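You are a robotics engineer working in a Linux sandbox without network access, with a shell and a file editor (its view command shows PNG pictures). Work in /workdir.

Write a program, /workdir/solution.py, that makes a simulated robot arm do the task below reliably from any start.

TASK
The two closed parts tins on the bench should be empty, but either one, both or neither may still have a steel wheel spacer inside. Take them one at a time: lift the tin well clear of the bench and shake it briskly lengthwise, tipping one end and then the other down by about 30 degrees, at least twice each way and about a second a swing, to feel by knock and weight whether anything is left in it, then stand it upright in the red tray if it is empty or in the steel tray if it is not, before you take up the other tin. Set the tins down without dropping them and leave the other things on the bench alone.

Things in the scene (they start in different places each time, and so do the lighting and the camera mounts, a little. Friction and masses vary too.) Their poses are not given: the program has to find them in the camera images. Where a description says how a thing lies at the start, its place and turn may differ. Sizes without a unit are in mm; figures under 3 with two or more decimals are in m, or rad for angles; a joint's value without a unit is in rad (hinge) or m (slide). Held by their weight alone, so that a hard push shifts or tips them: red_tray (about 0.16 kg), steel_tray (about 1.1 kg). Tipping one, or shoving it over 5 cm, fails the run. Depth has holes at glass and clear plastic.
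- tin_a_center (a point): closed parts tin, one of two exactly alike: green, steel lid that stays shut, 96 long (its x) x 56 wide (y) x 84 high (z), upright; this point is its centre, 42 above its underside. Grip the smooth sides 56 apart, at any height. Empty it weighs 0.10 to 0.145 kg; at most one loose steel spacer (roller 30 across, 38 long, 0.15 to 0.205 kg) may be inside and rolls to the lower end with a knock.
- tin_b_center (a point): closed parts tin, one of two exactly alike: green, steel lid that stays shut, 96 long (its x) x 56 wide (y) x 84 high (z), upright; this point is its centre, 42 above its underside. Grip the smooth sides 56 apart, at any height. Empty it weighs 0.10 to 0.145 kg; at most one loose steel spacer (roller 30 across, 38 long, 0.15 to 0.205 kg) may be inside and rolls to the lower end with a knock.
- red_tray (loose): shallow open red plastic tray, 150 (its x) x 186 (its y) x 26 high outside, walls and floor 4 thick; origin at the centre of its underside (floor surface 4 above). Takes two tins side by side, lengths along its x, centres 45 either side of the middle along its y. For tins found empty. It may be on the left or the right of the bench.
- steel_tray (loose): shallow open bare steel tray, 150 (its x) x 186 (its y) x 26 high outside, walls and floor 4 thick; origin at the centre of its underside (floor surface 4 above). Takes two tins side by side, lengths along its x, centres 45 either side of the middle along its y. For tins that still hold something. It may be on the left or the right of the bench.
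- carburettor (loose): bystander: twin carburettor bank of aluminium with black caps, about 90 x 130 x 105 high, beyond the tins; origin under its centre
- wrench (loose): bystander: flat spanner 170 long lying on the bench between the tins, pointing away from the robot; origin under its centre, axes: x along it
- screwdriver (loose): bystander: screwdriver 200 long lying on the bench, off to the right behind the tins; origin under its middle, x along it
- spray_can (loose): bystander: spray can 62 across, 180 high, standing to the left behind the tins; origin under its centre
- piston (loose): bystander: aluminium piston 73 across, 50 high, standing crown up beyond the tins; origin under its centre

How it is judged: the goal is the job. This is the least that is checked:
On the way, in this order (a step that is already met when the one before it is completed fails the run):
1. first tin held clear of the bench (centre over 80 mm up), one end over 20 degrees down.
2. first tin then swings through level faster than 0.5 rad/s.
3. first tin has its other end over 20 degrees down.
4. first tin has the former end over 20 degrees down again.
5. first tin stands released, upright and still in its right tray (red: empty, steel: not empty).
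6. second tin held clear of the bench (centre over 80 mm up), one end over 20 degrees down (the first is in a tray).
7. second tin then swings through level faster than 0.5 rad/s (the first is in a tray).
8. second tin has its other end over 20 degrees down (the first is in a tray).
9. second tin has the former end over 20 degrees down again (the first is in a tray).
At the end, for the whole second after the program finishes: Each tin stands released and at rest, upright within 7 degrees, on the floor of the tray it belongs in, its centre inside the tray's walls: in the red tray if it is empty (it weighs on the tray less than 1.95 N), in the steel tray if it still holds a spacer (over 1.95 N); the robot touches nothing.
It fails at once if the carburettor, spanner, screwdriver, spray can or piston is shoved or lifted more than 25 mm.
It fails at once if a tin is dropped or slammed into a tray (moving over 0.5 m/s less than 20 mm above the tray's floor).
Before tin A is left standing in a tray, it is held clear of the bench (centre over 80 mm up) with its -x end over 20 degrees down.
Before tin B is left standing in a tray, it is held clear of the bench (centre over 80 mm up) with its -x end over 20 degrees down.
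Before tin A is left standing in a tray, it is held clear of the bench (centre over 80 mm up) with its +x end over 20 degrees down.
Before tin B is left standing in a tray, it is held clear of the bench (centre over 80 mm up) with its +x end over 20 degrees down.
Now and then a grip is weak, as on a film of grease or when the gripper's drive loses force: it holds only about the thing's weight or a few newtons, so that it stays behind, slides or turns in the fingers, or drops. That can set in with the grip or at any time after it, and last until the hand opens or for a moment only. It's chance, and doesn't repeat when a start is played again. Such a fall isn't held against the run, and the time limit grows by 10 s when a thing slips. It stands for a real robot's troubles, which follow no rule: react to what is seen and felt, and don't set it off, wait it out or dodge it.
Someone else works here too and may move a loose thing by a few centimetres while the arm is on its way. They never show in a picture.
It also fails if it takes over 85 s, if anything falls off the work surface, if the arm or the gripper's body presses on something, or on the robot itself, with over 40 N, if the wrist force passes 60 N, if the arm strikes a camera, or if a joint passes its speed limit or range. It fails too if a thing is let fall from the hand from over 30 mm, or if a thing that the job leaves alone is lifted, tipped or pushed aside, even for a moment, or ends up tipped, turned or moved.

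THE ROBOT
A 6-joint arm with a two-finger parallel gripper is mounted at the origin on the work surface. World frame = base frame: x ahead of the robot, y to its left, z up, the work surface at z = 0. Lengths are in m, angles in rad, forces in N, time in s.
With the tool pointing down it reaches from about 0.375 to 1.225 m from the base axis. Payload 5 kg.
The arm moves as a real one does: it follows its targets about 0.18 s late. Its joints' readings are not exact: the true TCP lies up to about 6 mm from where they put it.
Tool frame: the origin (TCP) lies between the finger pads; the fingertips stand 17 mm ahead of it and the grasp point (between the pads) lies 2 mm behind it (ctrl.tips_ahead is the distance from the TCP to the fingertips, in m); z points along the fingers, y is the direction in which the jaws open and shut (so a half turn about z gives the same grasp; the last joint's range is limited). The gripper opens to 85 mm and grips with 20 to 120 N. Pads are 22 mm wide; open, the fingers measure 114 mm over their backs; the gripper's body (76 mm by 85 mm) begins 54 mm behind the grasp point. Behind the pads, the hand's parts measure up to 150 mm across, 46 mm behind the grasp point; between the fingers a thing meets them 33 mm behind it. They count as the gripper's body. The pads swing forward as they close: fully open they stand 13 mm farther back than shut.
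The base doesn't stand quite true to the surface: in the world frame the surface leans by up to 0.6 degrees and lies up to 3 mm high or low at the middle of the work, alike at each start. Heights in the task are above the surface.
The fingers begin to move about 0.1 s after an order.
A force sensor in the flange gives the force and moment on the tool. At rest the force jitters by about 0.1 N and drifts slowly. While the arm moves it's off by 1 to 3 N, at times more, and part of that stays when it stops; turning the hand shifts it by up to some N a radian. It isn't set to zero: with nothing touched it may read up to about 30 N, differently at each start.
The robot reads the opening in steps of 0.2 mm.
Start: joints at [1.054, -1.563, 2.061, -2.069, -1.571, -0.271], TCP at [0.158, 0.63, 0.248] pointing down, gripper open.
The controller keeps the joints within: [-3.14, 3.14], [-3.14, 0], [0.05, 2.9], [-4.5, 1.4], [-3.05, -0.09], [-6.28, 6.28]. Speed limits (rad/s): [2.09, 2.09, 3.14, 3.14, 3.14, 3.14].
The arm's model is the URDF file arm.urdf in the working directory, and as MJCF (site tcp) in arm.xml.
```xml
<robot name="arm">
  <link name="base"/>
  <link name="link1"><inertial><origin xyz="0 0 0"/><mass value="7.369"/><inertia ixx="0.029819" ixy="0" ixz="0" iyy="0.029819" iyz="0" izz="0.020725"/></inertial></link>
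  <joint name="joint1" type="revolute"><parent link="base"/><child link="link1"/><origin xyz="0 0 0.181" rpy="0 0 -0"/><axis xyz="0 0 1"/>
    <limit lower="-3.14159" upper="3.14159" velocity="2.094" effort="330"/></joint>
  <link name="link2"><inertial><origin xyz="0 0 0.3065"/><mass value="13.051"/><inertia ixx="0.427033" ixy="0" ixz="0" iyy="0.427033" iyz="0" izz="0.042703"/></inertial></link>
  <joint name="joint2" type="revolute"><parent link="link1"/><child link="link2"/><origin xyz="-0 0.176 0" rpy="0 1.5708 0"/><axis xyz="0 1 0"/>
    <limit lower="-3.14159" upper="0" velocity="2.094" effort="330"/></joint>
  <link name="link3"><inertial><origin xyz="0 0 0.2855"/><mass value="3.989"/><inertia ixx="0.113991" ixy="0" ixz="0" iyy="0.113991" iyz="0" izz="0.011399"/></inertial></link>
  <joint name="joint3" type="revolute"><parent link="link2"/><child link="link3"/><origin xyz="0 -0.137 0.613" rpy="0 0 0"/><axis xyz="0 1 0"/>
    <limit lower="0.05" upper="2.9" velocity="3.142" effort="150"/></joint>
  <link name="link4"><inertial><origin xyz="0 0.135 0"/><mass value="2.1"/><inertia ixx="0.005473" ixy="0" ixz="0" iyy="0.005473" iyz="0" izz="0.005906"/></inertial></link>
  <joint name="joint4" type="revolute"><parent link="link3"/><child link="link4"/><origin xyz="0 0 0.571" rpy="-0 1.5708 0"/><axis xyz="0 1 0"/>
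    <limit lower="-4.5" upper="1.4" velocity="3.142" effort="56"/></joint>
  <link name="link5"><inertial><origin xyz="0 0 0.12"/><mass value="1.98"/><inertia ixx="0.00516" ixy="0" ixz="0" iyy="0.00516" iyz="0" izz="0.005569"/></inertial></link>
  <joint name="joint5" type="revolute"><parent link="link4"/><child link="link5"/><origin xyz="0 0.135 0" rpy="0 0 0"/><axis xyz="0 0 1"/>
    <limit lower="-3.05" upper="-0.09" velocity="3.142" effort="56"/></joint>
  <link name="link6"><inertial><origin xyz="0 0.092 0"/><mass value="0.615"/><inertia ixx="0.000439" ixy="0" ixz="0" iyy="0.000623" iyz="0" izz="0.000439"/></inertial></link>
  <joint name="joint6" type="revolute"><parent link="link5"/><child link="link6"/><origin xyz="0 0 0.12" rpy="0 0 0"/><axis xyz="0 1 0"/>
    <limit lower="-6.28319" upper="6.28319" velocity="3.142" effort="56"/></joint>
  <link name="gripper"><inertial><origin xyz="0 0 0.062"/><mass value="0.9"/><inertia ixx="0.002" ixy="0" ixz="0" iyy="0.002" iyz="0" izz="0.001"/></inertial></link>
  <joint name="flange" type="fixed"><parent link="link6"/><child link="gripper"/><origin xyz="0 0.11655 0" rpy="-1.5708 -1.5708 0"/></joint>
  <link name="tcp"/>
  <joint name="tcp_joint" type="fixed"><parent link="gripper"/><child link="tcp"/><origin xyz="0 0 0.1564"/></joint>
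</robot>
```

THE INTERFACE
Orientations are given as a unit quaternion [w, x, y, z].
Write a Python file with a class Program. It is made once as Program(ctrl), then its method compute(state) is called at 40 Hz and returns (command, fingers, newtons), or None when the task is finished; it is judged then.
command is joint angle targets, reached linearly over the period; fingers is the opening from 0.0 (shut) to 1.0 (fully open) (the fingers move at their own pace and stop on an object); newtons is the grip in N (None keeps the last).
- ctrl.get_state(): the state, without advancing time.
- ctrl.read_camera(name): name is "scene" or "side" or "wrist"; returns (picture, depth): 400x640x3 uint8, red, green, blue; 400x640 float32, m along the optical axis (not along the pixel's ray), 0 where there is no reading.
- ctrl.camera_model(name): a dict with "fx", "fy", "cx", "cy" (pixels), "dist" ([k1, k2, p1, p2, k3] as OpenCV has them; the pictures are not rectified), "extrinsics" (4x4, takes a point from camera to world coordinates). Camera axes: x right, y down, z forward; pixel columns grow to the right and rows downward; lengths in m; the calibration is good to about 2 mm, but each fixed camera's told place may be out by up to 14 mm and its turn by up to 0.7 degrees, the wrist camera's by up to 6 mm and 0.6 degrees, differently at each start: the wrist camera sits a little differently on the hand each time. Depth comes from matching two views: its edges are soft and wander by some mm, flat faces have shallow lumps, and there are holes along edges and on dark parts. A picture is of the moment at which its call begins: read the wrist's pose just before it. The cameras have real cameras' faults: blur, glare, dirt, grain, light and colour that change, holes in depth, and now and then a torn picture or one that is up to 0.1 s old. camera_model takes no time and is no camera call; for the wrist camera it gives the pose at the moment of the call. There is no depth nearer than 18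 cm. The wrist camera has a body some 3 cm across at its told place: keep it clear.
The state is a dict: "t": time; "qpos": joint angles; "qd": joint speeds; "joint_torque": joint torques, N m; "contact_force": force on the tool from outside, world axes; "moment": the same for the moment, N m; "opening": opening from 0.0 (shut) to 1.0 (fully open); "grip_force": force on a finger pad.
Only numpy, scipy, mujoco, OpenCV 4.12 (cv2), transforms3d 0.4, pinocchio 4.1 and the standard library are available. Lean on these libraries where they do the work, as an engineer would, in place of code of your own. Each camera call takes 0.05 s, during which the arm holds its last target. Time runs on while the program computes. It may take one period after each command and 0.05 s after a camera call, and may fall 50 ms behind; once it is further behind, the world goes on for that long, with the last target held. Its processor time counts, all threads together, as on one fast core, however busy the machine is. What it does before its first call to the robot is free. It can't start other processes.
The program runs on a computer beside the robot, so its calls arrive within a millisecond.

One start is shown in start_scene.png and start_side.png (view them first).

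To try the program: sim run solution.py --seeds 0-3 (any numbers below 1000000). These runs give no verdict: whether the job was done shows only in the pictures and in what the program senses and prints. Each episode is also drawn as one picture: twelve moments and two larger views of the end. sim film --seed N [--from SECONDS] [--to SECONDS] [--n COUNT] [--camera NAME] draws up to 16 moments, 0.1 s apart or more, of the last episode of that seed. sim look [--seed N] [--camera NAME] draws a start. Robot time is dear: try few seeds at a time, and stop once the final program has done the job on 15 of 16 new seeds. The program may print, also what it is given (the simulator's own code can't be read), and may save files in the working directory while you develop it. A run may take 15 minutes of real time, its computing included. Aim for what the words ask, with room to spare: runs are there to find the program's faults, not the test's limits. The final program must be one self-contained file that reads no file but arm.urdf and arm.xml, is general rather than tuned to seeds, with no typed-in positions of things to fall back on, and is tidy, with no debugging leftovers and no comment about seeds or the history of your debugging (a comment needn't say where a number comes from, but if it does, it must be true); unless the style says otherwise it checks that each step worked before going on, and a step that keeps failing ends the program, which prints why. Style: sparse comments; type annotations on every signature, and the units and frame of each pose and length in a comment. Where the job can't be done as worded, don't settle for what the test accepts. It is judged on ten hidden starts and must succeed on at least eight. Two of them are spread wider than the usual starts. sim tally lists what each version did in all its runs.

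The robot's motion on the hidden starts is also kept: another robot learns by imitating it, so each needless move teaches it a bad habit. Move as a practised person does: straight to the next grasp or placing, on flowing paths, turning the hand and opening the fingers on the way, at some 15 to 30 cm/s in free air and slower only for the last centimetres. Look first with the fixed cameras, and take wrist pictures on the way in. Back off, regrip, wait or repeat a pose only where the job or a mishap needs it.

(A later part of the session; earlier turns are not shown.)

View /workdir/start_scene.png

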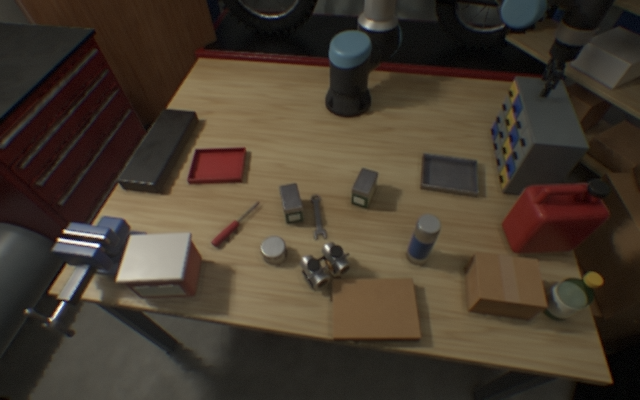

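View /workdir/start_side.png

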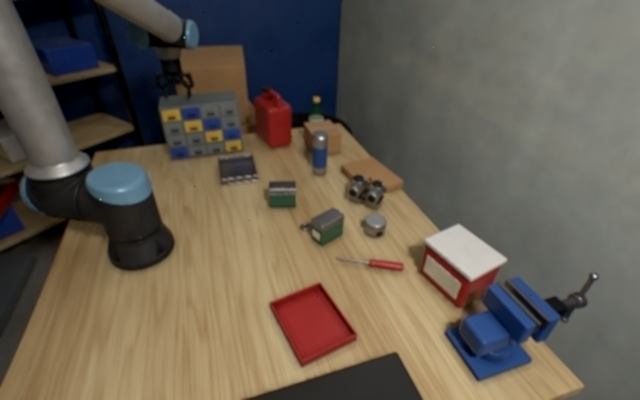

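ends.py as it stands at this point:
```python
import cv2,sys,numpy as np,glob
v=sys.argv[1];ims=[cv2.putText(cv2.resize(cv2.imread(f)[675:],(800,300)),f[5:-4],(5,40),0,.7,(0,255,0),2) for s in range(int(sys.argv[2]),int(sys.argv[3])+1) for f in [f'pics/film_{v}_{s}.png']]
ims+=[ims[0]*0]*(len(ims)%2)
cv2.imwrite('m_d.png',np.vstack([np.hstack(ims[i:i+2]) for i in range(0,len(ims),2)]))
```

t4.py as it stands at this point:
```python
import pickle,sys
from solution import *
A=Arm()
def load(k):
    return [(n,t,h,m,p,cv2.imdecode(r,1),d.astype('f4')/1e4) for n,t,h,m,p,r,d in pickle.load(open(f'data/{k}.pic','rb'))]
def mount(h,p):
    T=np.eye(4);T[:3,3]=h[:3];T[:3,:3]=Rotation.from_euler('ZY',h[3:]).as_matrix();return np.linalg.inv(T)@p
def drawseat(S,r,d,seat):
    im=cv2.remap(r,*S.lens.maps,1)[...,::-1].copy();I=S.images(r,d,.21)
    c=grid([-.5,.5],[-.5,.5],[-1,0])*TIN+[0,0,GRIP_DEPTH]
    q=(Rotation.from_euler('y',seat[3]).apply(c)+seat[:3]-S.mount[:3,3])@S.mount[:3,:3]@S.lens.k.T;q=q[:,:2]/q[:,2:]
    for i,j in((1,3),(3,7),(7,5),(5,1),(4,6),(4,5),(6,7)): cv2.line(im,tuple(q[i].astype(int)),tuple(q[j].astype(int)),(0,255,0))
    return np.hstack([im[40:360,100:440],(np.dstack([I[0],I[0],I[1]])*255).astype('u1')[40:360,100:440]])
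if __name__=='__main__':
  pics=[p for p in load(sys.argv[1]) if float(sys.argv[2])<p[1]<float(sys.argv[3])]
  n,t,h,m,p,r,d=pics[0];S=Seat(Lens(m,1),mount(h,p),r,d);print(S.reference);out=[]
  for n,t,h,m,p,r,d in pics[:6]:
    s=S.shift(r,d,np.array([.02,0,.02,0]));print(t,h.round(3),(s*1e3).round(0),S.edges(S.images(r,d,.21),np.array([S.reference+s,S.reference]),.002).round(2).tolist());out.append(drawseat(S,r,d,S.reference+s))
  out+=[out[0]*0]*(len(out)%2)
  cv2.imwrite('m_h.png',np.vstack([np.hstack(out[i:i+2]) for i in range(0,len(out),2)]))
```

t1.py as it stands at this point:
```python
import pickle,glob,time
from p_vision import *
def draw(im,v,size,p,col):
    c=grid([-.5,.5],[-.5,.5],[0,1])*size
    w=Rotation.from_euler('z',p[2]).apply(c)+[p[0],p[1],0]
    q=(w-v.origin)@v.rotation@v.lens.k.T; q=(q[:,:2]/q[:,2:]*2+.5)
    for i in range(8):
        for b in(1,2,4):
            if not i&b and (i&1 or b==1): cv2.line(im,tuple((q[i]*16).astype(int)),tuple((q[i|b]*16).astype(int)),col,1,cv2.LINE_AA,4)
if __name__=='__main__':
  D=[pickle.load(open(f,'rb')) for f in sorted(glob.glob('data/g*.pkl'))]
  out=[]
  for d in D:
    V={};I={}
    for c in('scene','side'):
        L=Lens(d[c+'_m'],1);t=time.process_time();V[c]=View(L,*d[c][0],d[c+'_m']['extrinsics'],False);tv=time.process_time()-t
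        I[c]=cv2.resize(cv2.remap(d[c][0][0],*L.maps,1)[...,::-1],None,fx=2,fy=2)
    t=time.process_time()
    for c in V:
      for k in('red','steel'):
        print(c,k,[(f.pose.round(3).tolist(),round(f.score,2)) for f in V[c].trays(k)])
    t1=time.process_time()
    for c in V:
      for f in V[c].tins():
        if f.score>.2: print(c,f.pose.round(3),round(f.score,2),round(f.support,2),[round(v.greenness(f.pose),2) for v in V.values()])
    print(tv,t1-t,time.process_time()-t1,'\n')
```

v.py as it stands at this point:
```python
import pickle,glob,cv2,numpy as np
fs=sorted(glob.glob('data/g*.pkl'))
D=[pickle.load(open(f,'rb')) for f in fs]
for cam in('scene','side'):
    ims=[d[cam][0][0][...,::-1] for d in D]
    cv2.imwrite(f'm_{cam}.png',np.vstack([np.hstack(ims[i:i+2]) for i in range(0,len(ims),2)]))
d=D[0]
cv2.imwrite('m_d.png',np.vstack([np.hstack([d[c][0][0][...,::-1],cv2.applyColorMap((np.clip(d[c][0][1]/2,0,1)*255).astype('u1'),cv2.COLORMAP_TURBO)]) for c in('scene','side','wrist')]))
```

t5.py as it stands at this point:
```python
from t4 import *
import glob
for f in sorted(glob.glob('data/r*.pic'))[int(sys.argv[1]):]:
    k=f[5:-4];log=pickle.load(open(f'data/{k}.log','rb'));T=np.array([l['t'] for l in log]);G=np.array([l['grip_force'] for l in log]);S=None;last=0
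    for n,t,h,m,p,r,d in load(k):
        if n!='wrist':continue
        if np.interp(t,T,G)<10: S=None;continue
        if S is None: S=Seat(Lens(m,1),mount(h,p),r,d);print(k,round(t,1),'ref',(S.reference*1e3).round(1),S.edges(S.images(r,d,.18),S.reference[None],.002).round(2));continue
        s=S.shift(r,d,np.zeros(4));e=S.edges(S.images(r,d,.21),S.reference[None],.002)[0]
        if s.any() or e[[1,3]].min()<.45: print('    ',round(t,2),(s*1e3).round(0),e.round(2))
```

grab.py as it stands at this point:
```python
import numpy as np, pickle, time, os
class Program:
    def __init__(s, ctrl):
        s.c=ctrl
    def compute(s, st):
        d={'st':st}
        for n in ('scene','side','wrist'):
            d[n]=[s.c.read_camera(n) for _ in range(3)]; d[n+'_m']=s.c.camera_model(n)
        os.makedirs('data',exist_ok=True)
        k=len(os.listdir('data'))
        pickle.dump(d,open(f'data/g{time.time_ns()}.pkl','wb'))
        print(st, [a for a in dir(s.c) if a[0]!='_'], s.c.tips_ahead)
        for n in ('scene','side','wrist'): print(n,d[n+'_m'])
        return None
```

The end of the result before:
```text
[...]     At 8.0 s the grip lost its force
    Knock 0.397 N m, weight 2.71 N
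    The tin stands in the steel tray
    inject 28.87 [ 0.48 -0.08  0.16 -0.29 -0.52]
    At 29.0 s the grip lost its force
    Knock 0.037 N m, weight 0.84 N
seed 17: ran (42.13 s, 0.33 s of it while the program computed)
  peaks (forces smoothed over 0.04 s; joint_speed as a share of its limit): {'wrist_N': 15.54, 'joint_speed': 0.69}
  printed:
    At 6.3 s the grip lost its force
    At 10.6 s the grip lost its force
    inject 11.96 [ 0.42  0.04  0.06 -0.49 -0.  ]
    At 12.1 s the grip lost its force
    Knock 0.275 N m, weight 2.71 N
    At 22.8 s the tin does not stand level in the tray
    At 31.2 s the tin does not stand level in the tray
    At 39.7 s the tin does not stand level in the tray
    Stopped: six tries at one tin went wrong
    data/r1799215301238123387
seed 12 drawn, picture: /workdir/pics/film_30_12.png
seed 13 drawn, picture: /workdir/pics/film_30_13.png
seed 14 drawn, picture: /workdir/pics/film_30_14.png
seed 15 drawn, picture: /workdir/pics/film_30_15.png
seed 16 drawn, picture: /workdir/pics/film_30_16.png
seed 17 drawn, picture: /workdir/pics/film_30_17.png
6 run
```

```bash
cd /workdir; python3 ends.py 30 12 17; cat > t6.py <<'E'
from t4 import *
from t1 import draw
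pics=load(sys.argv[1]);i=int(sys.argv[2])
V=[View(Lens(m,1),r,d,p,False) for n,t,h,m,p,r,d in pics[i:i+2]]
print(Program.find_tins(V,2,[]),[Program.find_tray(V,k) for k in('red','steel')])
print([v.peaks(v.green(),.025,3) for v in V])
out=[]
for v,p in zip(V,pics[i:]):
    for k in('red','steel'):
        low=(v.likeness(k,.026)>.5)&(abs(v.height-.005)<.025)
        print(k,[(f.pose.round(2),round(f.score,2),v.is_shallow(f.pose)) for f in [v.fit_box(k,np.r_[q,0],.04,np.pi/2) for q in v.peaks(low,.04,3)]])
    h=cv2.applyColorMap((np.clip((np.nan_to_num(v.height,nan=-1)+.01)/.11,0,1)*255).astype('u1'),cv2.COLORMAP_TURBO)
    f=(np.dstack([np.nan_to_num(v.likeness('steel',.1)),v.green(),np.nan_to_num(v.likeness('red',.1))])*255).astype('u1')
    out.append(np.vstack([p[5][...,::-1],h,f]))
cv2.imwrite('m_h.png',np.hstack(out))
E
python3 t6.py r1799215248285295904 0
```

View /workdir/m_d.png

View /workdir/m_h.png

```text
[Thing(kind='tin', pose=array([ 0.605   , -0.11781 , -0.035625]), base=0.0, pitch=0.0, sightings=[], confirmed=False)] [Thing(kind='red', pose=array([ 0.4576    ,  0.24879   , -0.18774194]), base=0.0, pitch=0.0, sightings=[], confirmed=False), Thing(kind='steel', pose=array([ 0.38519   , -0.27921   , -0.06967742]), base=0.0, pitch=0.0, sightings=[], confirmed=False)]
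[[], [array([ 0.605, -0.135])]]
red [(array([ 0.46,  0.25, -0.19]), 0.66, True), (array([ 0.79, -0.2 ,  0.67]), 0.05, True), (array([0.55, 0.55, 0.26]), 0.06, False)]
steel [(array([ 0.38, -0.28, -0.06]), 0.36, True), (array([ 0.66,  0.7 , -0.88]), 0.12, True), (array([0.13, 0.62, 1.05]), 0.07, False)]
red [(array([ 0.46,  0.25, -0.16]), 0.53, True), (array([ 0.8 , -0.27,  0.57]), 0.1, True), (array([ 0.55,  0.56, -0.28]), 0.05, True)]
steel [(array([ 0.39, -0.28, -0.07]), 0.49, True), (array([ 0.78, -0.59,  1.57]), 0.21, False), (array([-0.17,  0.71,  1.14]), 0.04, True)]
```

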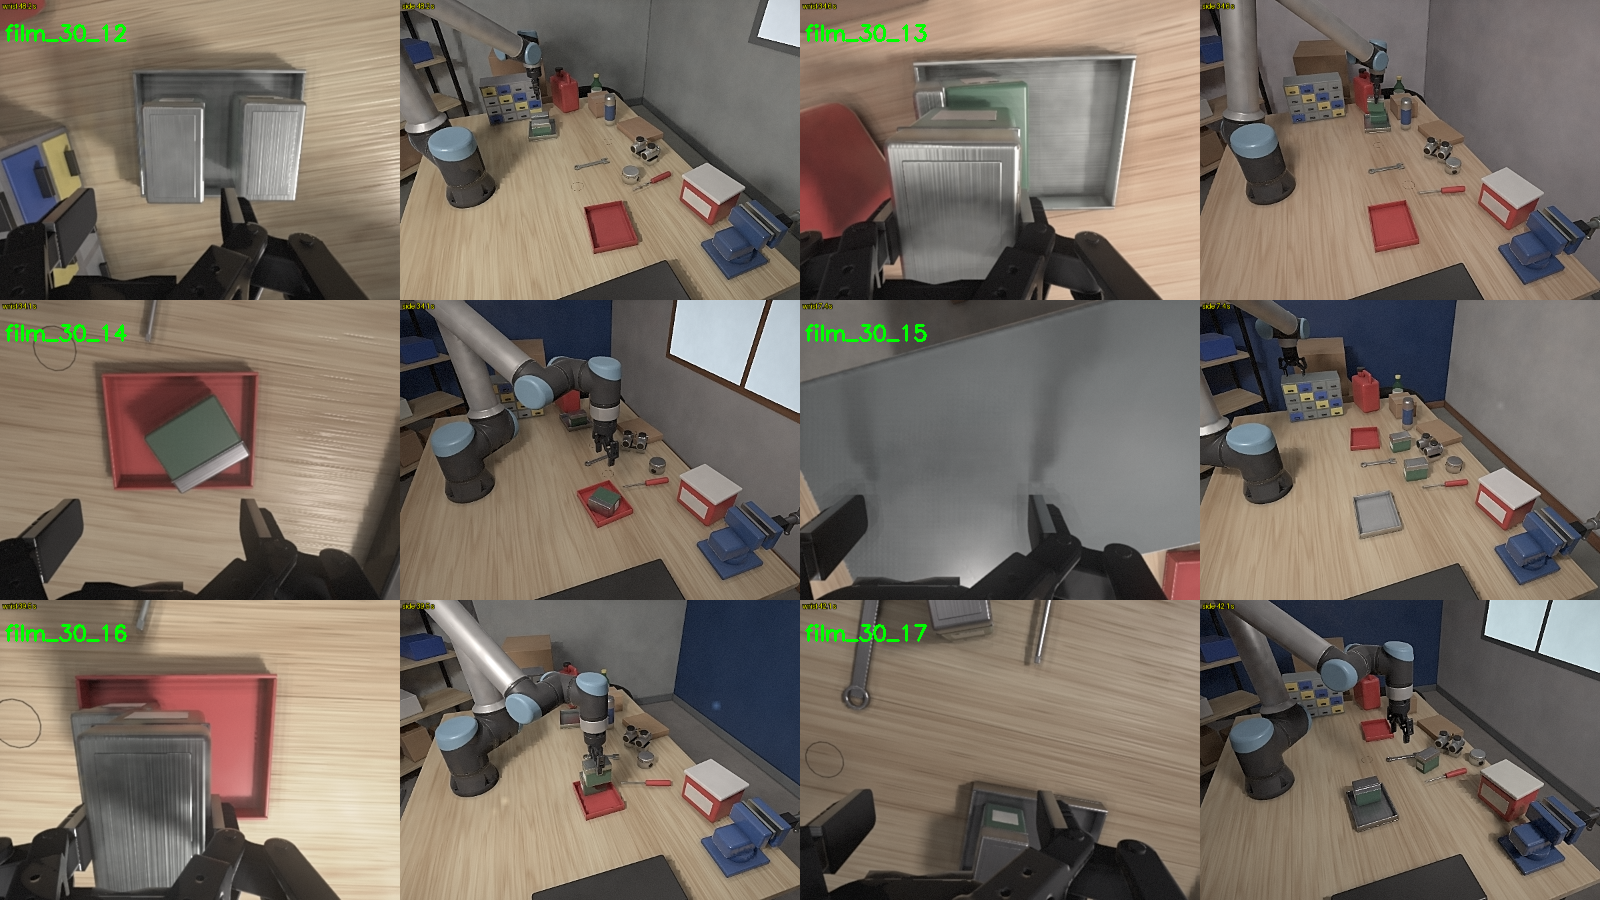

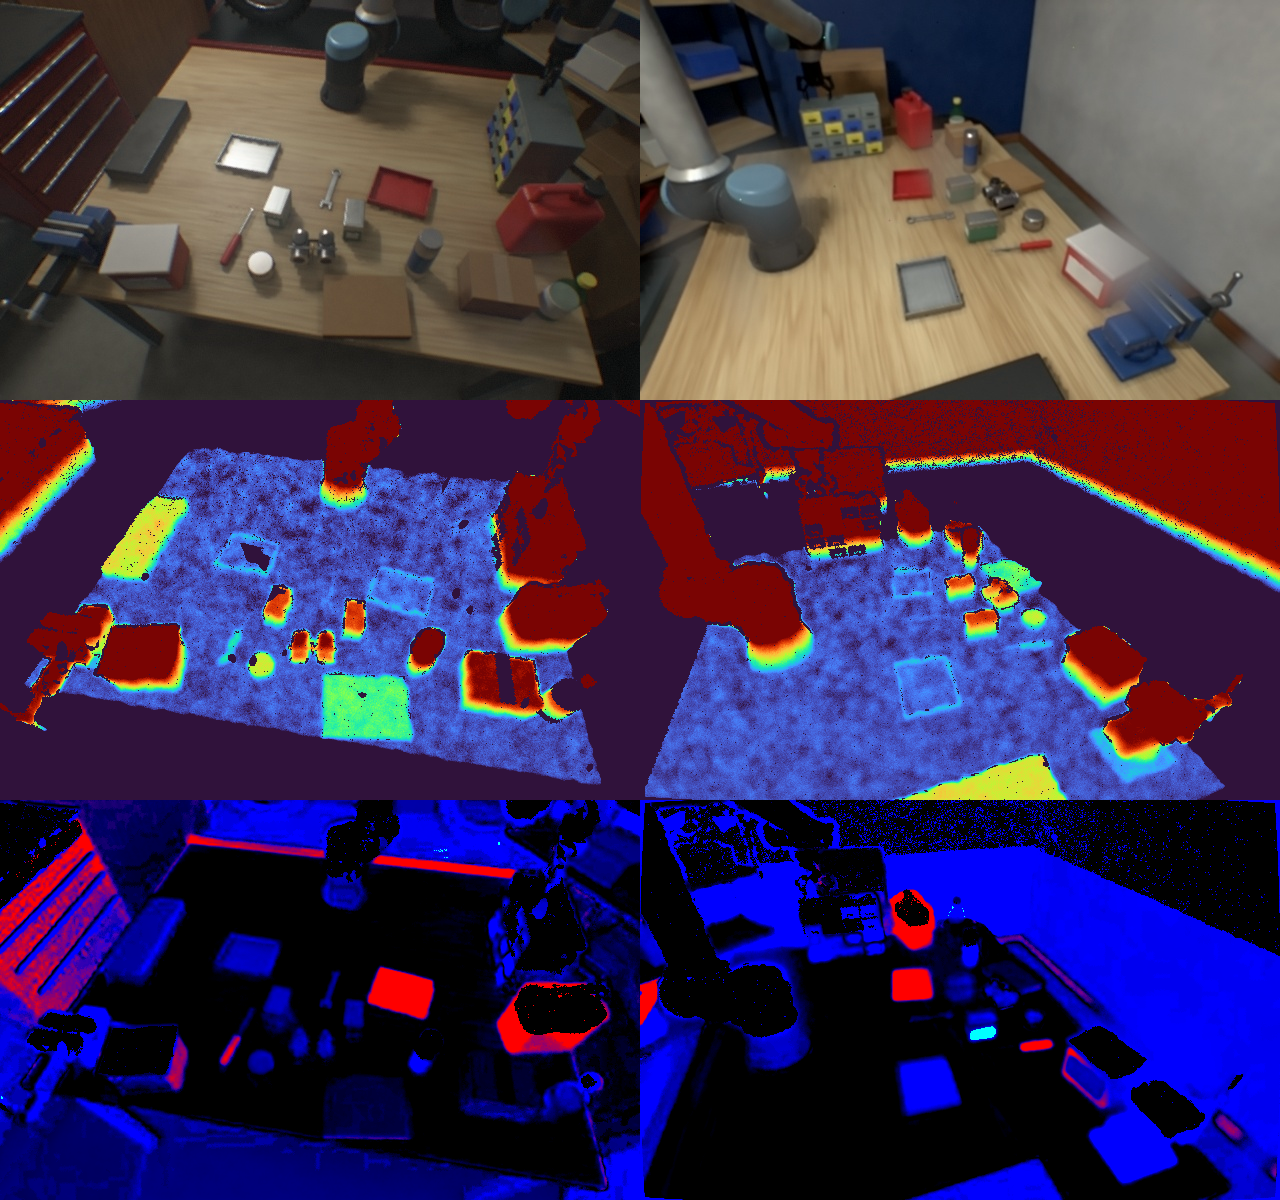

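```bash
cd /workdir; sim film --seed 13 --from 27.2 --to 34.5 --n 16 --camera wrist; sim film --seed 16 --from 28.7 --to 39.5 --n 16 --camera wrist; tail -n 42 data/r1799215301238123387.txt
```

```text
picture: /workdir/pics/part_1_13.png
picture: /workdir/pics/part_2_16.png
5.86 seat [0. 0. 0. 0.]
9.03 release [ 0.4237  0.0375  0.0618 -0.495   0.0382] hang 0.0644
10.56 release [ 4.24e-01  3.74e-02  5.82e-02 -4.95e-01 -3.00e-04] hang 0.0643
12.11 release [ 0.4236  0.0376  0.0591 -0.495   0.0006] hang 0.0643
14.38 seat [0. 0. 0. 0.]
15.03 seat [0. 0. 0. 0.]
16.03 seat [0. 0. 0. 0.]
17.03 seat [0. 0. 0. 0.]
18.03 seat [0. 0. 0. 0.]
19.71 steel hand [ 0.399 -0.104  0.168 -0.186  0.   ] pose [ 0.3713 -0.2619  0.0368] base -0.0052 False shift [0. 0. 0. 0.]
19.96 steel hand [ 0.388 -0.164  0.168 -0.058  0.   ] pose [ 0.3708 -0.2628  0.0455] base -0.0053 True shift [0. 0. 0. 0.]
20.21 steel hand [ 0.375 -0.205  0.159  0.015 -0.   ] pose [ 0.3702 -0.2628  0.0455] base -0.0052 True shift [0. 0. 0. 0.]
20.46 steel hand [ 0.37  -0.216  0.134  0.035  0.   ] pose [ 0.3708 -0.2624  0.0455] base -0.0049 True shift [0. 0. 0. 0.]
21.51 release [ 3.695e-01 -2.169e-01  6.290e-02  3.680e-02  2.000e-04] hang 0.0643
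24.38 tin hand [ 0.491 -0.173  0.22   0.2    0.   ] pose [ 0.3829 -0.2136  0.0938] base -0.0009 False shift [0. 0. 0. 0.]
24.63 tin hand [ 0.441 -0.192  0.218  0.151 -0.   ] pose [ 0.3829 -0.2136  0.0938] base -0.0009 False shift [0. 0. 0. 0.]
24.88 tin hand [ 0.398 -0.209  0.193  0.108 -0.   ] pose [ 0.3829 -0.2136  0.0938] base -0.0009 False shift [0. 0. 0. 0.]
25.13 tin hand [ 0.385 -0.214  0.152  0.095 -0.   ] pose [ 0.3829 -0.2136  0.0938] base -0.0009 False shift [0. 0. 0. 0.]
25.56 tin hand [ 0.383 -0.214  0.146  0.094  0.   ] pose [ 0.3829 -0.2136  0.0938] base -0.0009 False shift [0. 0. 0. 0.]
25.81 tin hand [ 0.383 -0.214  0.165  0.094 -0.   ] pose [ 0.3711 -0.2164  0.0281] base 0.0000 False shift [0. 0. 0. 0.]
26.06 tin hand [ 0.382 -0.214  0.168  0.091 -0.   ] pose [ 0.3711 -0.2169  0.0319] base -0.0002 True shift [0. 0. 0. 0.]
26.31 tin hand [ 0.375 -0.216  0.167  0.048 -0.002] pose [ 0.3706 -0.2169  0.0319] base 0.0000 True shift [0. 0. 0. 0.]
26.56 tin hand [ 0.372 -0.217  0.149  0.03  -0.003] pose [ 0.3698 -0.2164  0.0356] base 0.0000 True shift [0. 0. 0. 0.]
28.36 steel hand [ 0.369 -0.218  0.119  0.042 -0.001] pose [ 0.3708 -0.2624  0.0397] base -0.0044 False shift [0. 0. 0. 0.]
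28.61 steel hand [ 0.369 -0.217  0.132  0.045 -0.   ] pose [ 0.3702 -0.2619  0.0397] base -0.0040 True shift [0. 0. 0. 0.]
28.86 steel hand [ 0.369 -0.217  0.133  0.045  0.   ] pose [ 0.3708 -0.2624  0.0339] base -0.0046 True shift [0. 0. 0. 0.]
29.11 steel hand [ 0.369 -0.218  0.12   0.046 -0.   ] pose [ 0.3702 -0.2629  0.0426] base -0.0045 True shift [0. 0. 0. 0.]
29.91 release [ 3.686e-01 -2.173e-01  6.450e-02  4.550e-02  2.000e-04] hang 0.0645
32.78 tin hand [ 0.49  -0.173  0.22   0.205  0.001] pose [ 0.3812 -0.2139  0.1031] base -0.0005 False shift [0. 0. 0. 0.]
33.03 tin hand [ 0.44  -0.193  0.218  0.159  0.002] pose [ 0.3812 -0.2139  0.1031] base -0.0005 False shift [0. 0. 0. 0.]
33.28 tin hand [ 0.397 -0.209  0.193  0.117  0.002] pose [ 0.3812 -0.2139  0.1031] base -0.0005 False shift [0. 0. 0. 0.]
33.53 tin hand [ 0.383 -0.214  0.152  0.104  0.003] pose [ 0.3812 -0.2139  0.1031] base -0.0005 False shift [0. 0. 0. 0.]
33.96 tin hand [ 0.381 -0.214  0.147  0.103  0.003] pose [ 0.3812 -0.2139  0.1031] base -0.0005 False shift [0. 0. 0. 0.]
34.23 tin hand [ 0.381 -0.214  0.166  0.103  0.003] pose [ 0.3691 -0.2169  0.0431] base -0.0002 False shift [0. 0. 0. 0.]
34.48 tin hand [ 0.381 -0.214  0.168  0.1    0.003] pose [ 0.3686 -0.2166  0.0469] base -0.0002 True shift [0. 0. 0. 0.]
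34.73 tin hand [ 0.373 -0.216  0.168  0.062 -0.   ] pose [ 0.3675 -0.2172  0.0769] base -0.0002 True shift [0. 0. 0. 0.]
34.98 tin hand [ 0.37  -0.217  0.149  0.047 -0.002] pose [ 0.3675 -0.2166  0.0525] base -0.0001 True shift [0. 0. 0. 0.]
36.78 steel hand [ 0.368 -0.218  0.118  0.05  -0.001] pose [ 0.3708 -0.2624  0.0368] base -0.0044 False shift [0. 0. 0. 0.]
37.03 steel hand [ 0.368 -0.218  0.132  0.043 -0.   ] pose [ 0.3702 -0.2619  0.0484] base -0.0046 True shift [0. 0. 0. 0.]
37.28 steel hand [ 0.368 -0.218  0.133  0.043  0.   ] pose [ 0.3702 -0.2627  0.0426] base -0.0046 True shift [0. 0. 0. 0.]
37.53 steel hand [ 0.368 -0.218  0.12   0.043 -0.   ] pose [ 0.3708 -0.2623  0.0368] base -0.0045 True shift [0. 0. 0. 0.]
38.36 release [ 3.682e-01 -2.179e-01  6.430e-02  4.260e-02  1.000e-04] hang 0.0644
```

View /workdir/pics/part_1_13.png

View /workdir/pics/part_2_16.png

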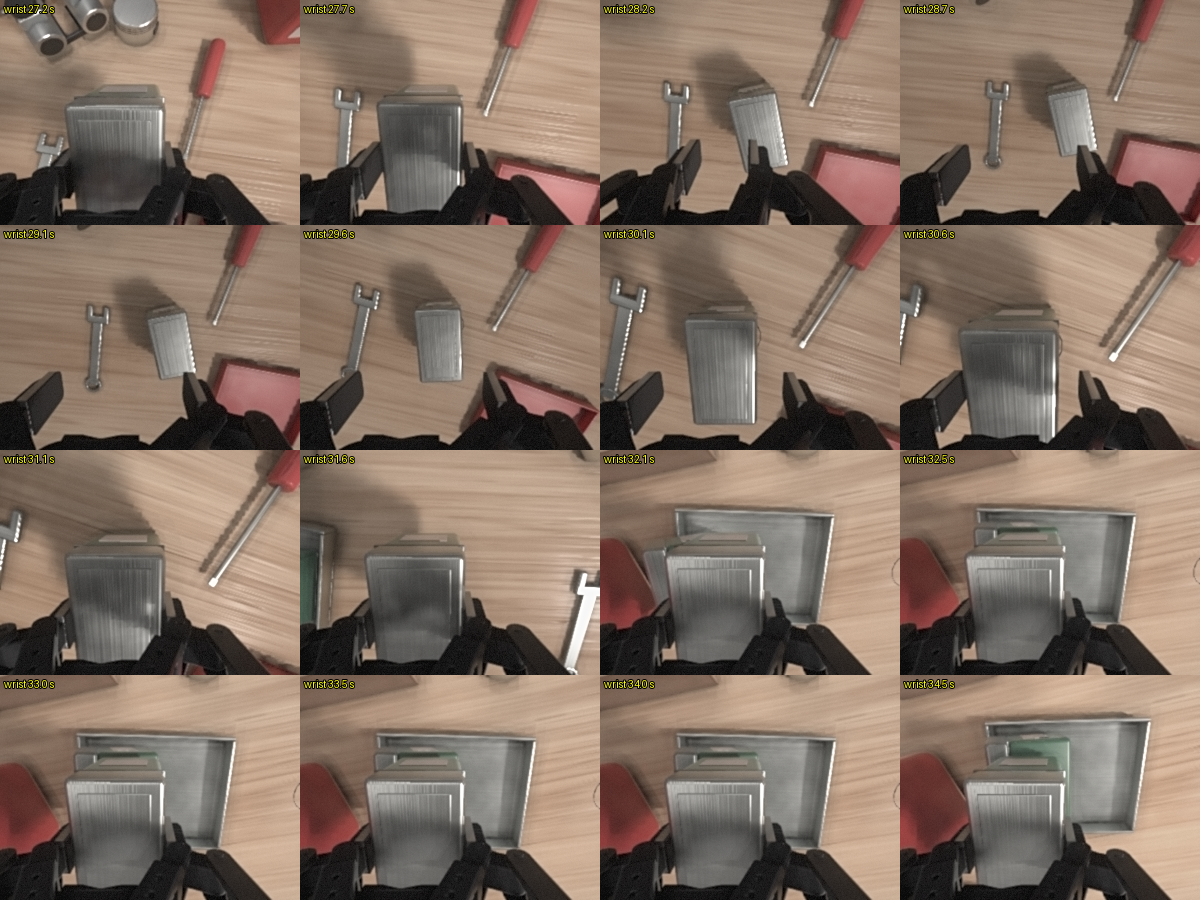

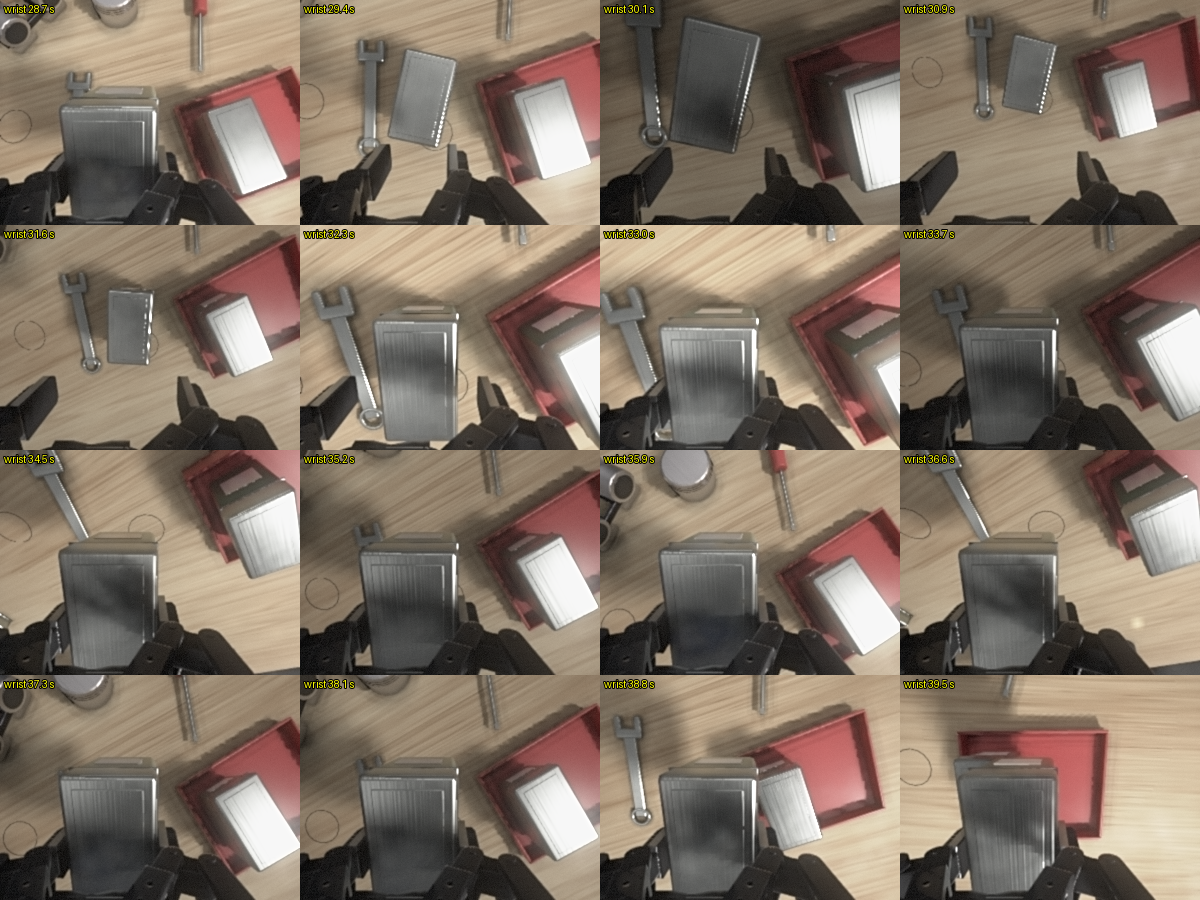

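```bash
cd /workdir; sim film --seed 13 --from 30.4 --to 34.5 --n 16 --camera scene
```

View /workdir/pics/part_3_13.png

```text
picture: /workdir/pics/part_3_13.png
```

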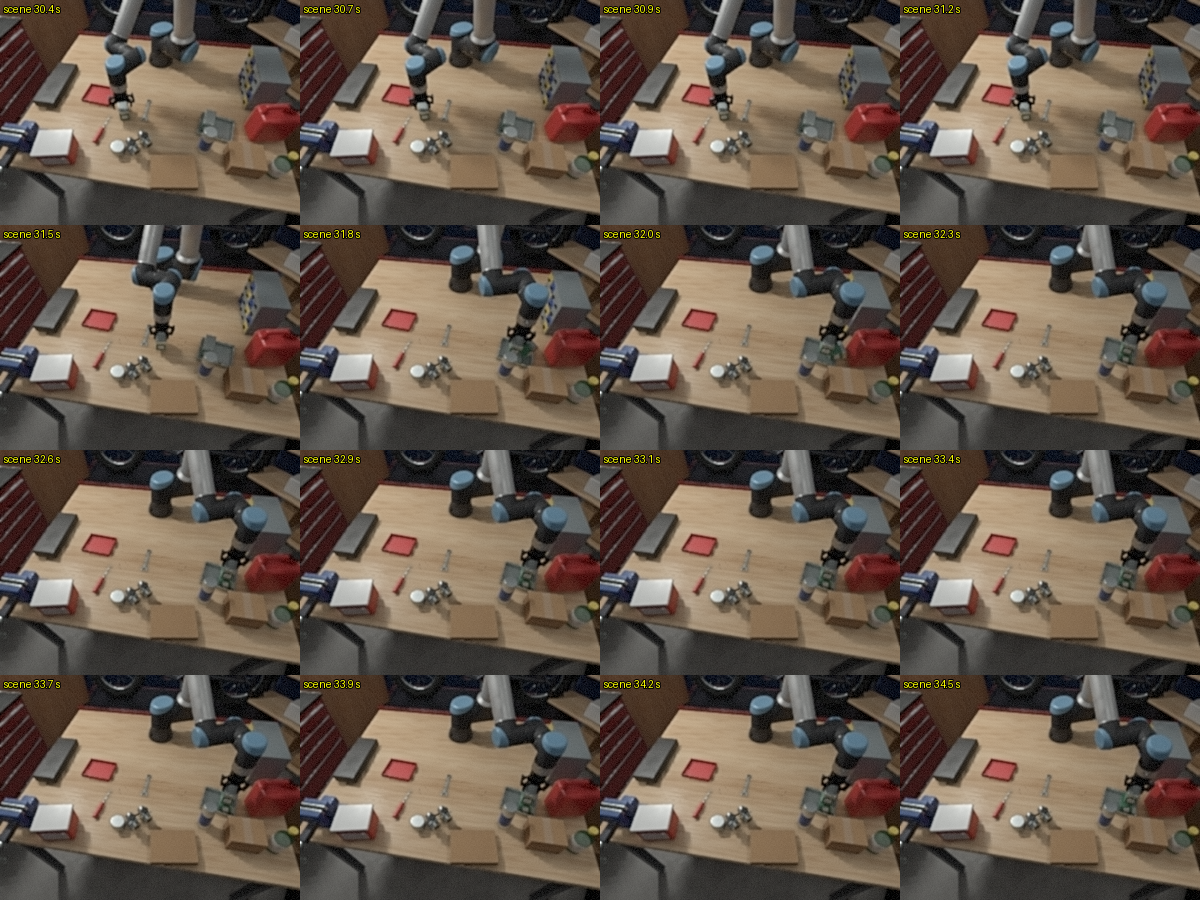

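```bash
cd /workdir; sed -i 's/for _ in range(3)\]/for _ in range(2)]/; s/for n in (.scene.,.side.,.wrist.):$/for n in ("scene","side"):/; /print(/d' grab.py; (sim run grab.py --seeds 13-16; sim run grab.py --seeds 100-123) | grep -c ran; cat > t7.py <<'E'
from t4 import *
import glob
def allviews():
    for f in sorted(glob.glob('data/g*.pkl')):
        d=pickle.load(open(f,'rb'));yield f[-10:-4],[(d[c+'_m'],*d[c][0],d[c+'_m']['extrinsics']) for c in('scene','side')]
    for f in sorted(glob.glob('data/r*.pic'))[8:]:
        yield f[-10:-4],[(m,r,d,p) for n,t,h,m,p,r,d in load(f[5:-4])[:2]]
if __name__=='__main__':
  for k,raw in allviews():
    V=[View(Lens(m,1),r,d,p,False) for m,r,d,p in raw]
    C=[]
    for q in V[0].peaks(abs(V[0].height-TIN[2])<.012,.02,12):
        f=V[0].fit_box('tin',np.r_[q,0],.027,np.pi/2)
        if any(np.linalg.norm(f.pose[:2]-c[1][:2])<.04 for c in C):continue
        g=V[1].fit_box('tin',f.pose,.027,0)
        core = grid(np.linspace(-0.35, 0.35, 6), np.linspace(-0.2, 0.2, 3), np.linspace(0, 0.3, 4)) * TIN
        gr=np.nanmean(V[1].probe(-V[1].red,g.pose[None],core))
        C.append((f.score,f.pose,g.score,gr))
    C.sort(key=lambda c:-c[0]-c[2]-c[3]);print(k,' | '.join(f'{c[1][0]:.2f},{c[1][1]:.2f}: {c[0]:.2f} {c[2]:.2f} {c[3]:.2f}' for c in C[:4]))
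E
python3 t7.py
```

```text
28
670693 0.52,0.13: 0.56 0.48 0.41 | 0.46,-0.09: 0.51 0.44 0.40 | 0.76,-0.60: 0.18 0.29 0.28 | 0.80,0.46: 0.22 0.13 0.40
444894 0.56,0.10: 0.61 0.42 0.38 | 0.57,-0.09: 0.53 0.41 0.31 | 0.75,-0.60: 0.28 0.37 0.36 | 0.75,0.02: 0.26 0.23 -0.01
457542 0.55,-0.08: 0.51 0.48 0.43 | 0.51,0.05: 0.57 0.37 0.33 | 0.75,-0.61: 0.27 0.43 0.47 | 0.89,-0.02: 0.28 0.28 -0.02
588539 0.55,0.12: 0.68 0.44 0.34 | 0.59,-0.07: 0.57 0.38 0.23 | 0.75,-0.61: 0.29 0.42 0.03 | 0.75,0.06: 0.31 0.26 -0.12
457709 0.61,-0.10: 0.49 0.51 0.41 | 0.59,0.11: 0.60 0.40 0.31 | 0.75,-0.62: 0.33 0.43 0.49 | 0.76,0.02: 0.22 0.19 0.06
063650 0.63,-0.08: 0.58 0.41 0.31 | 0.62,0.10: 0.58 0.30 0.27 | 0.79,-0.61: 0.10 0.23 0.32 | 0.76,0.01: 0.31 0.15 -0.07
033307 0.54,-0.08: 0.61 0.40 0.20 | 0.54,0.10: 0.52 0.34 0.33 | 0.75,-0.60: 0.32 0.41 0.05 | 0.73,0.04: 0.35 0.21 -0.04
217076 0.61,-0.08: 0.59 0.42 0.43 | 0.62,0.06: 0.56 0.44 0.43 | 0.75,0.02: 0.32 0.21 0.14 | 0.73,0.44: 0.14 0.25 0.27
565730 0.58,-0.09: 0.47 0.45 0.36 | 0.59,0.14: 0.59 0.33 0.32 | 0.76,-0.59: 0.19 0.38 0.43 | 0.77,0.45: 0.31 0.10 0.15
717653 0.60,-0.12: 0.47 0.50 0.36 | 0.74,-0.61: 0.26 0.32 0.42 | 0.62,0.11: 0.48 0.37 0.14 | 0.77,0.44: 0.25 0.14 0.22
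827183 0.55,-0.14: 0.48 0.45 0.46 | 0.51,0.19: 0.50 0.29 0.42 | 0.76,-0.60: 0.27 0.24 0.44 | 0.77,0.45: 0.24 0.24 0.35
316644 0.49,-0.07: 0.49 0.44 0.33 | 0.59,0.10: 0.41 0.34 0.39 | 0.75,-0.60: 0.29 0.33 0.39 | 0.77,0.03: 0.21 0.22 -0.04
555940 0.64,-0.13: 0.56 0.42 0.13 | 0.58,0.15: 0.57 0.31 0.19 | 0.77,-0.61: 0.11 0.31 0.17 | 0.78,0.03: 0.23 0.19 -0.08
486366 0.60,-0.16: 0.51 0.43 0.27 | 0.50,0.02: 0.50 0.36 0.35 | 0.75,-0.62: 0.24 0.46 0.03 | 0.15,0.58: 0.21 0.12 0.31
455005 0.51,0.12: 0.52 0.43 0.45 | 0.59,-0.08: 0.51 0.47 0.41 | 0.81,0.47: 0.25 0.16 0.42 | 0.78,-0.60: 0.15 0.25 0.43
564095 0.56,-0.08: 0.58 0.40 0.21 | 0.50,0.13: 0.51 0.29 0.25 | 0.81,0.47: 0.20 0.08 0.19 | 0.76,-0.58: 0.12 0.26 0.09
394466 0.49,-0.08: 0.53 0.60 0.47 | 0.60,0.08: 0.57 0.51 0.50 | 0.76,-0.61: 0.34 0.39 0.37 | 0.81,0.46: 0.20 0.09 0.45
650143 0.52,-0.11: 0.53 0.49 0.35 | 0.62,0.08: 0.52 0.37 0.35 | 0.77,-0.61: 0.25 0.27 0.44 | 0.73,0.44: 0.26 0.18 0.16
679151 0.68,-0.15: 0.56 0.33 0.23 | 0.71,0.03: 0.55 0.26 0.21 | 0.77,-0.60: 0.11 0.23 0.15 | 0.82,-0.08: 0.33 0.20 -0.07
185868 0.50,-0.10: 0.51 0.39 0.01 | 0.51,0.10: 0.45 0.31 0.10 | 0.75,-0.61: 0.37 0.38 -0.04 | 0.78,0.01: 0.33 0.20 -0.17
253233 0.48,-0.06: 0.48 0.52 0.49 | 0.68,0.14: 0.58 0.41 0.44 | 0.75,-0.60: 0.30 0.45 0.56 | 0.77,-0.00: 0.24 0.26 0.02
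915400 0.62,0.14: 0.59 0.39 0.36 | 0.56,-0.14: 0.59 0.43 0.24 | 0.75,-0.59: 0.29 0.43 0.16 | 0.78,0.46: 0.28 0.13 0.19
349579 0.55,-0.15: 0.60 0.52 0.42 | 0.49,0.09: 0.59 0.41 0.41 | 0.74,-0.60: 0.15 0.23 0.28 | 0.72,0.02: 0.29 0.19 0.01
765438 0.54,0.12: 0.50 0.43 0.45 | 0.49,-0.15: 0.48 0.47 0.40 | 0.76,-0.60: 0.14 0.25 0.52 | 0.75,0.01: 0.18 0.18 0.01
603834 0.50,-0.18: 0.48 0.50 0.32 | 0.49,0.09: 0.45 0.46 0.40 | 0.74,0.45: 0.19 0.14 0.28 | 0.73,0.06: 0.26 0.20 0.04
711392 0.53,0.08: 0.53 0.53 0.50 | 0.52,-0.11: 0.49 0.51 0.45 | 0.76,-0.59: 0.21 0.30 0.44 | 0.74,0.02: 0.31 0.23 0.00
298527 0.54,0.07: 0.51 0.44 0.45 | 0.60,-0.08: 0.55 0.38 0.31 | 0.77,-0.62: 0.13 0.27 0.40 | 0.80,-0.05: 0.32 0.21 0.08
432196 0.60,-0.07: 0.55 0.44 0.46 | 0.58,0.07: 0.59 0.44 0.31 | 0.78,-0.61: 0.14 0.24 0.48 | 0.81,0.46: 0.20 0.08 0.48
146640 0.57,0.04: 0.54 0.45 0.41 | 0.61,-0.08: 0.64 0.40 0.34 | 0.74,-0.60: 0.18 0.29 0.40 | 0.75,-0.01: 0.32 0.24 0.02
323925 0.57,-0.12: 0.50 0.49 0.46 | 0.55,0.20: 0.53 0.38 0.39 | 0.76,-0.60: 0.13 0.25 0.61 | 0.72,0.44: 0.19 0.14 0.33
161644 0.53,-0.10: 0.48 0.47 0.37 | 0.60,0.07: 0.55 0.40 0.35 | 0.77,-0.61: 0.10 0.25 0.48 | 0.79,0.02: 0.29 0.20 0.02
656049 0.57,-0.09: 0.59 0.40 0.30 | 0.62,0.08: 0.56 0.40 0.30 | 0.75,-0.62: 0.29 0.38 0.06 | 0.68,0.25: 0.24 0.24 0.04
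570859 0.50,-0.09: 0.50 0.45 0.41 | 0.56,0.07: 0.52 0.41 0.42 | 0.76,-0.61: 0.11 0.26 0.49 | 0.70,0.01: 0.30 0.20 0.01
120597 0.61,0.12: 0.52 0.40 0.45 | 0.48,-0.08: 0.43 0.47 0.43 | 0.77,-0.60: 0.11 0.22 0.48 | 0.82,-0.01: 0.29 0.25 0.04
142086 0.52,-0.07: 0.55 0.46 0.41 | 0.46,0.12: 0.53 0.44 0.41 | 0.76,-0.60: 0.25 0.26 0.58 | 0.75,0.03: 0.25 0.19 -0.02
351479 0.50,-0.08: 0.53 0.46 0.31 | 0.60,0.10: 0.52 0.39 0.30 | 0.74,-0.61: 0.29 0.43 0.37 | 0.77,-0.00: 0.32 0.25 0.01
276328 0.58,-0.17: 0.49 0.48 0.38 | 0.63,0.07: 0.54 0.43 0.37 | 0.77,-0.01: 0.30 0.25 0.02 | 0.78,-0.60: 0.14 0.19 0.21
744440 0.59,-0.07: 0.50 0.46 0.39 | 0.55,0.13: 0.48 0.35 0.36 | 0.76,-0.60: 0.11 0.27 0.42 | 0.29,0.58: 0.16 0.18 0.05
077057 0.59,-0.11: 0.54 0.52 0.40 | 0.62,0.12: 0.60 0.42 0.38 | 0.77,-0.60: 0.26 0.24 0.47 | 0.76,0.02: 0.25 0.18 0.04
450440 0.51,-0.12: 0.52 0.38 0.28 | 0.56,0.09: 0.46 0.27 0.28 | 0.79,-0.59: 0.11 0.26 0.26 | 0.76,-0.05: 0.31 0.23 -0.03
119504 0.58,-0.09: 0.45 0.43 0.34 | 0.59,0.14: 0.57 0.34 0.27 | 0.76,-0.59: 0.19 0.39 0.43 | 0.77,0.45: 0.32 0.20 0.27
295904 0.60,-0.12: 0.43 0.49 0.37 | 0.62,0.11: 0.47 0.35 0.13 | 0.76,-0.60: 0.14 0.21 0.51 | 0.78,0.44: 0.25 0.15 0.17
046773 0.67,0.16: 0.49 0.39 0.43 | 0.75,-0.60: 0.33 0.44 0.48 | 0.80,0.47: 0.25 0.09 0.42 | 0.79,-0.04: 0.33 0.19 0.06
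123387 0.44,0.04: 0.49 0.36 0.45 | 0.68,-0.10: 0.57 0.39 0.25 | 0.84,-0.02: 0.28 0.27 -0.00 | 0.76,-0.61: 0.26 0.32 -0.16
```

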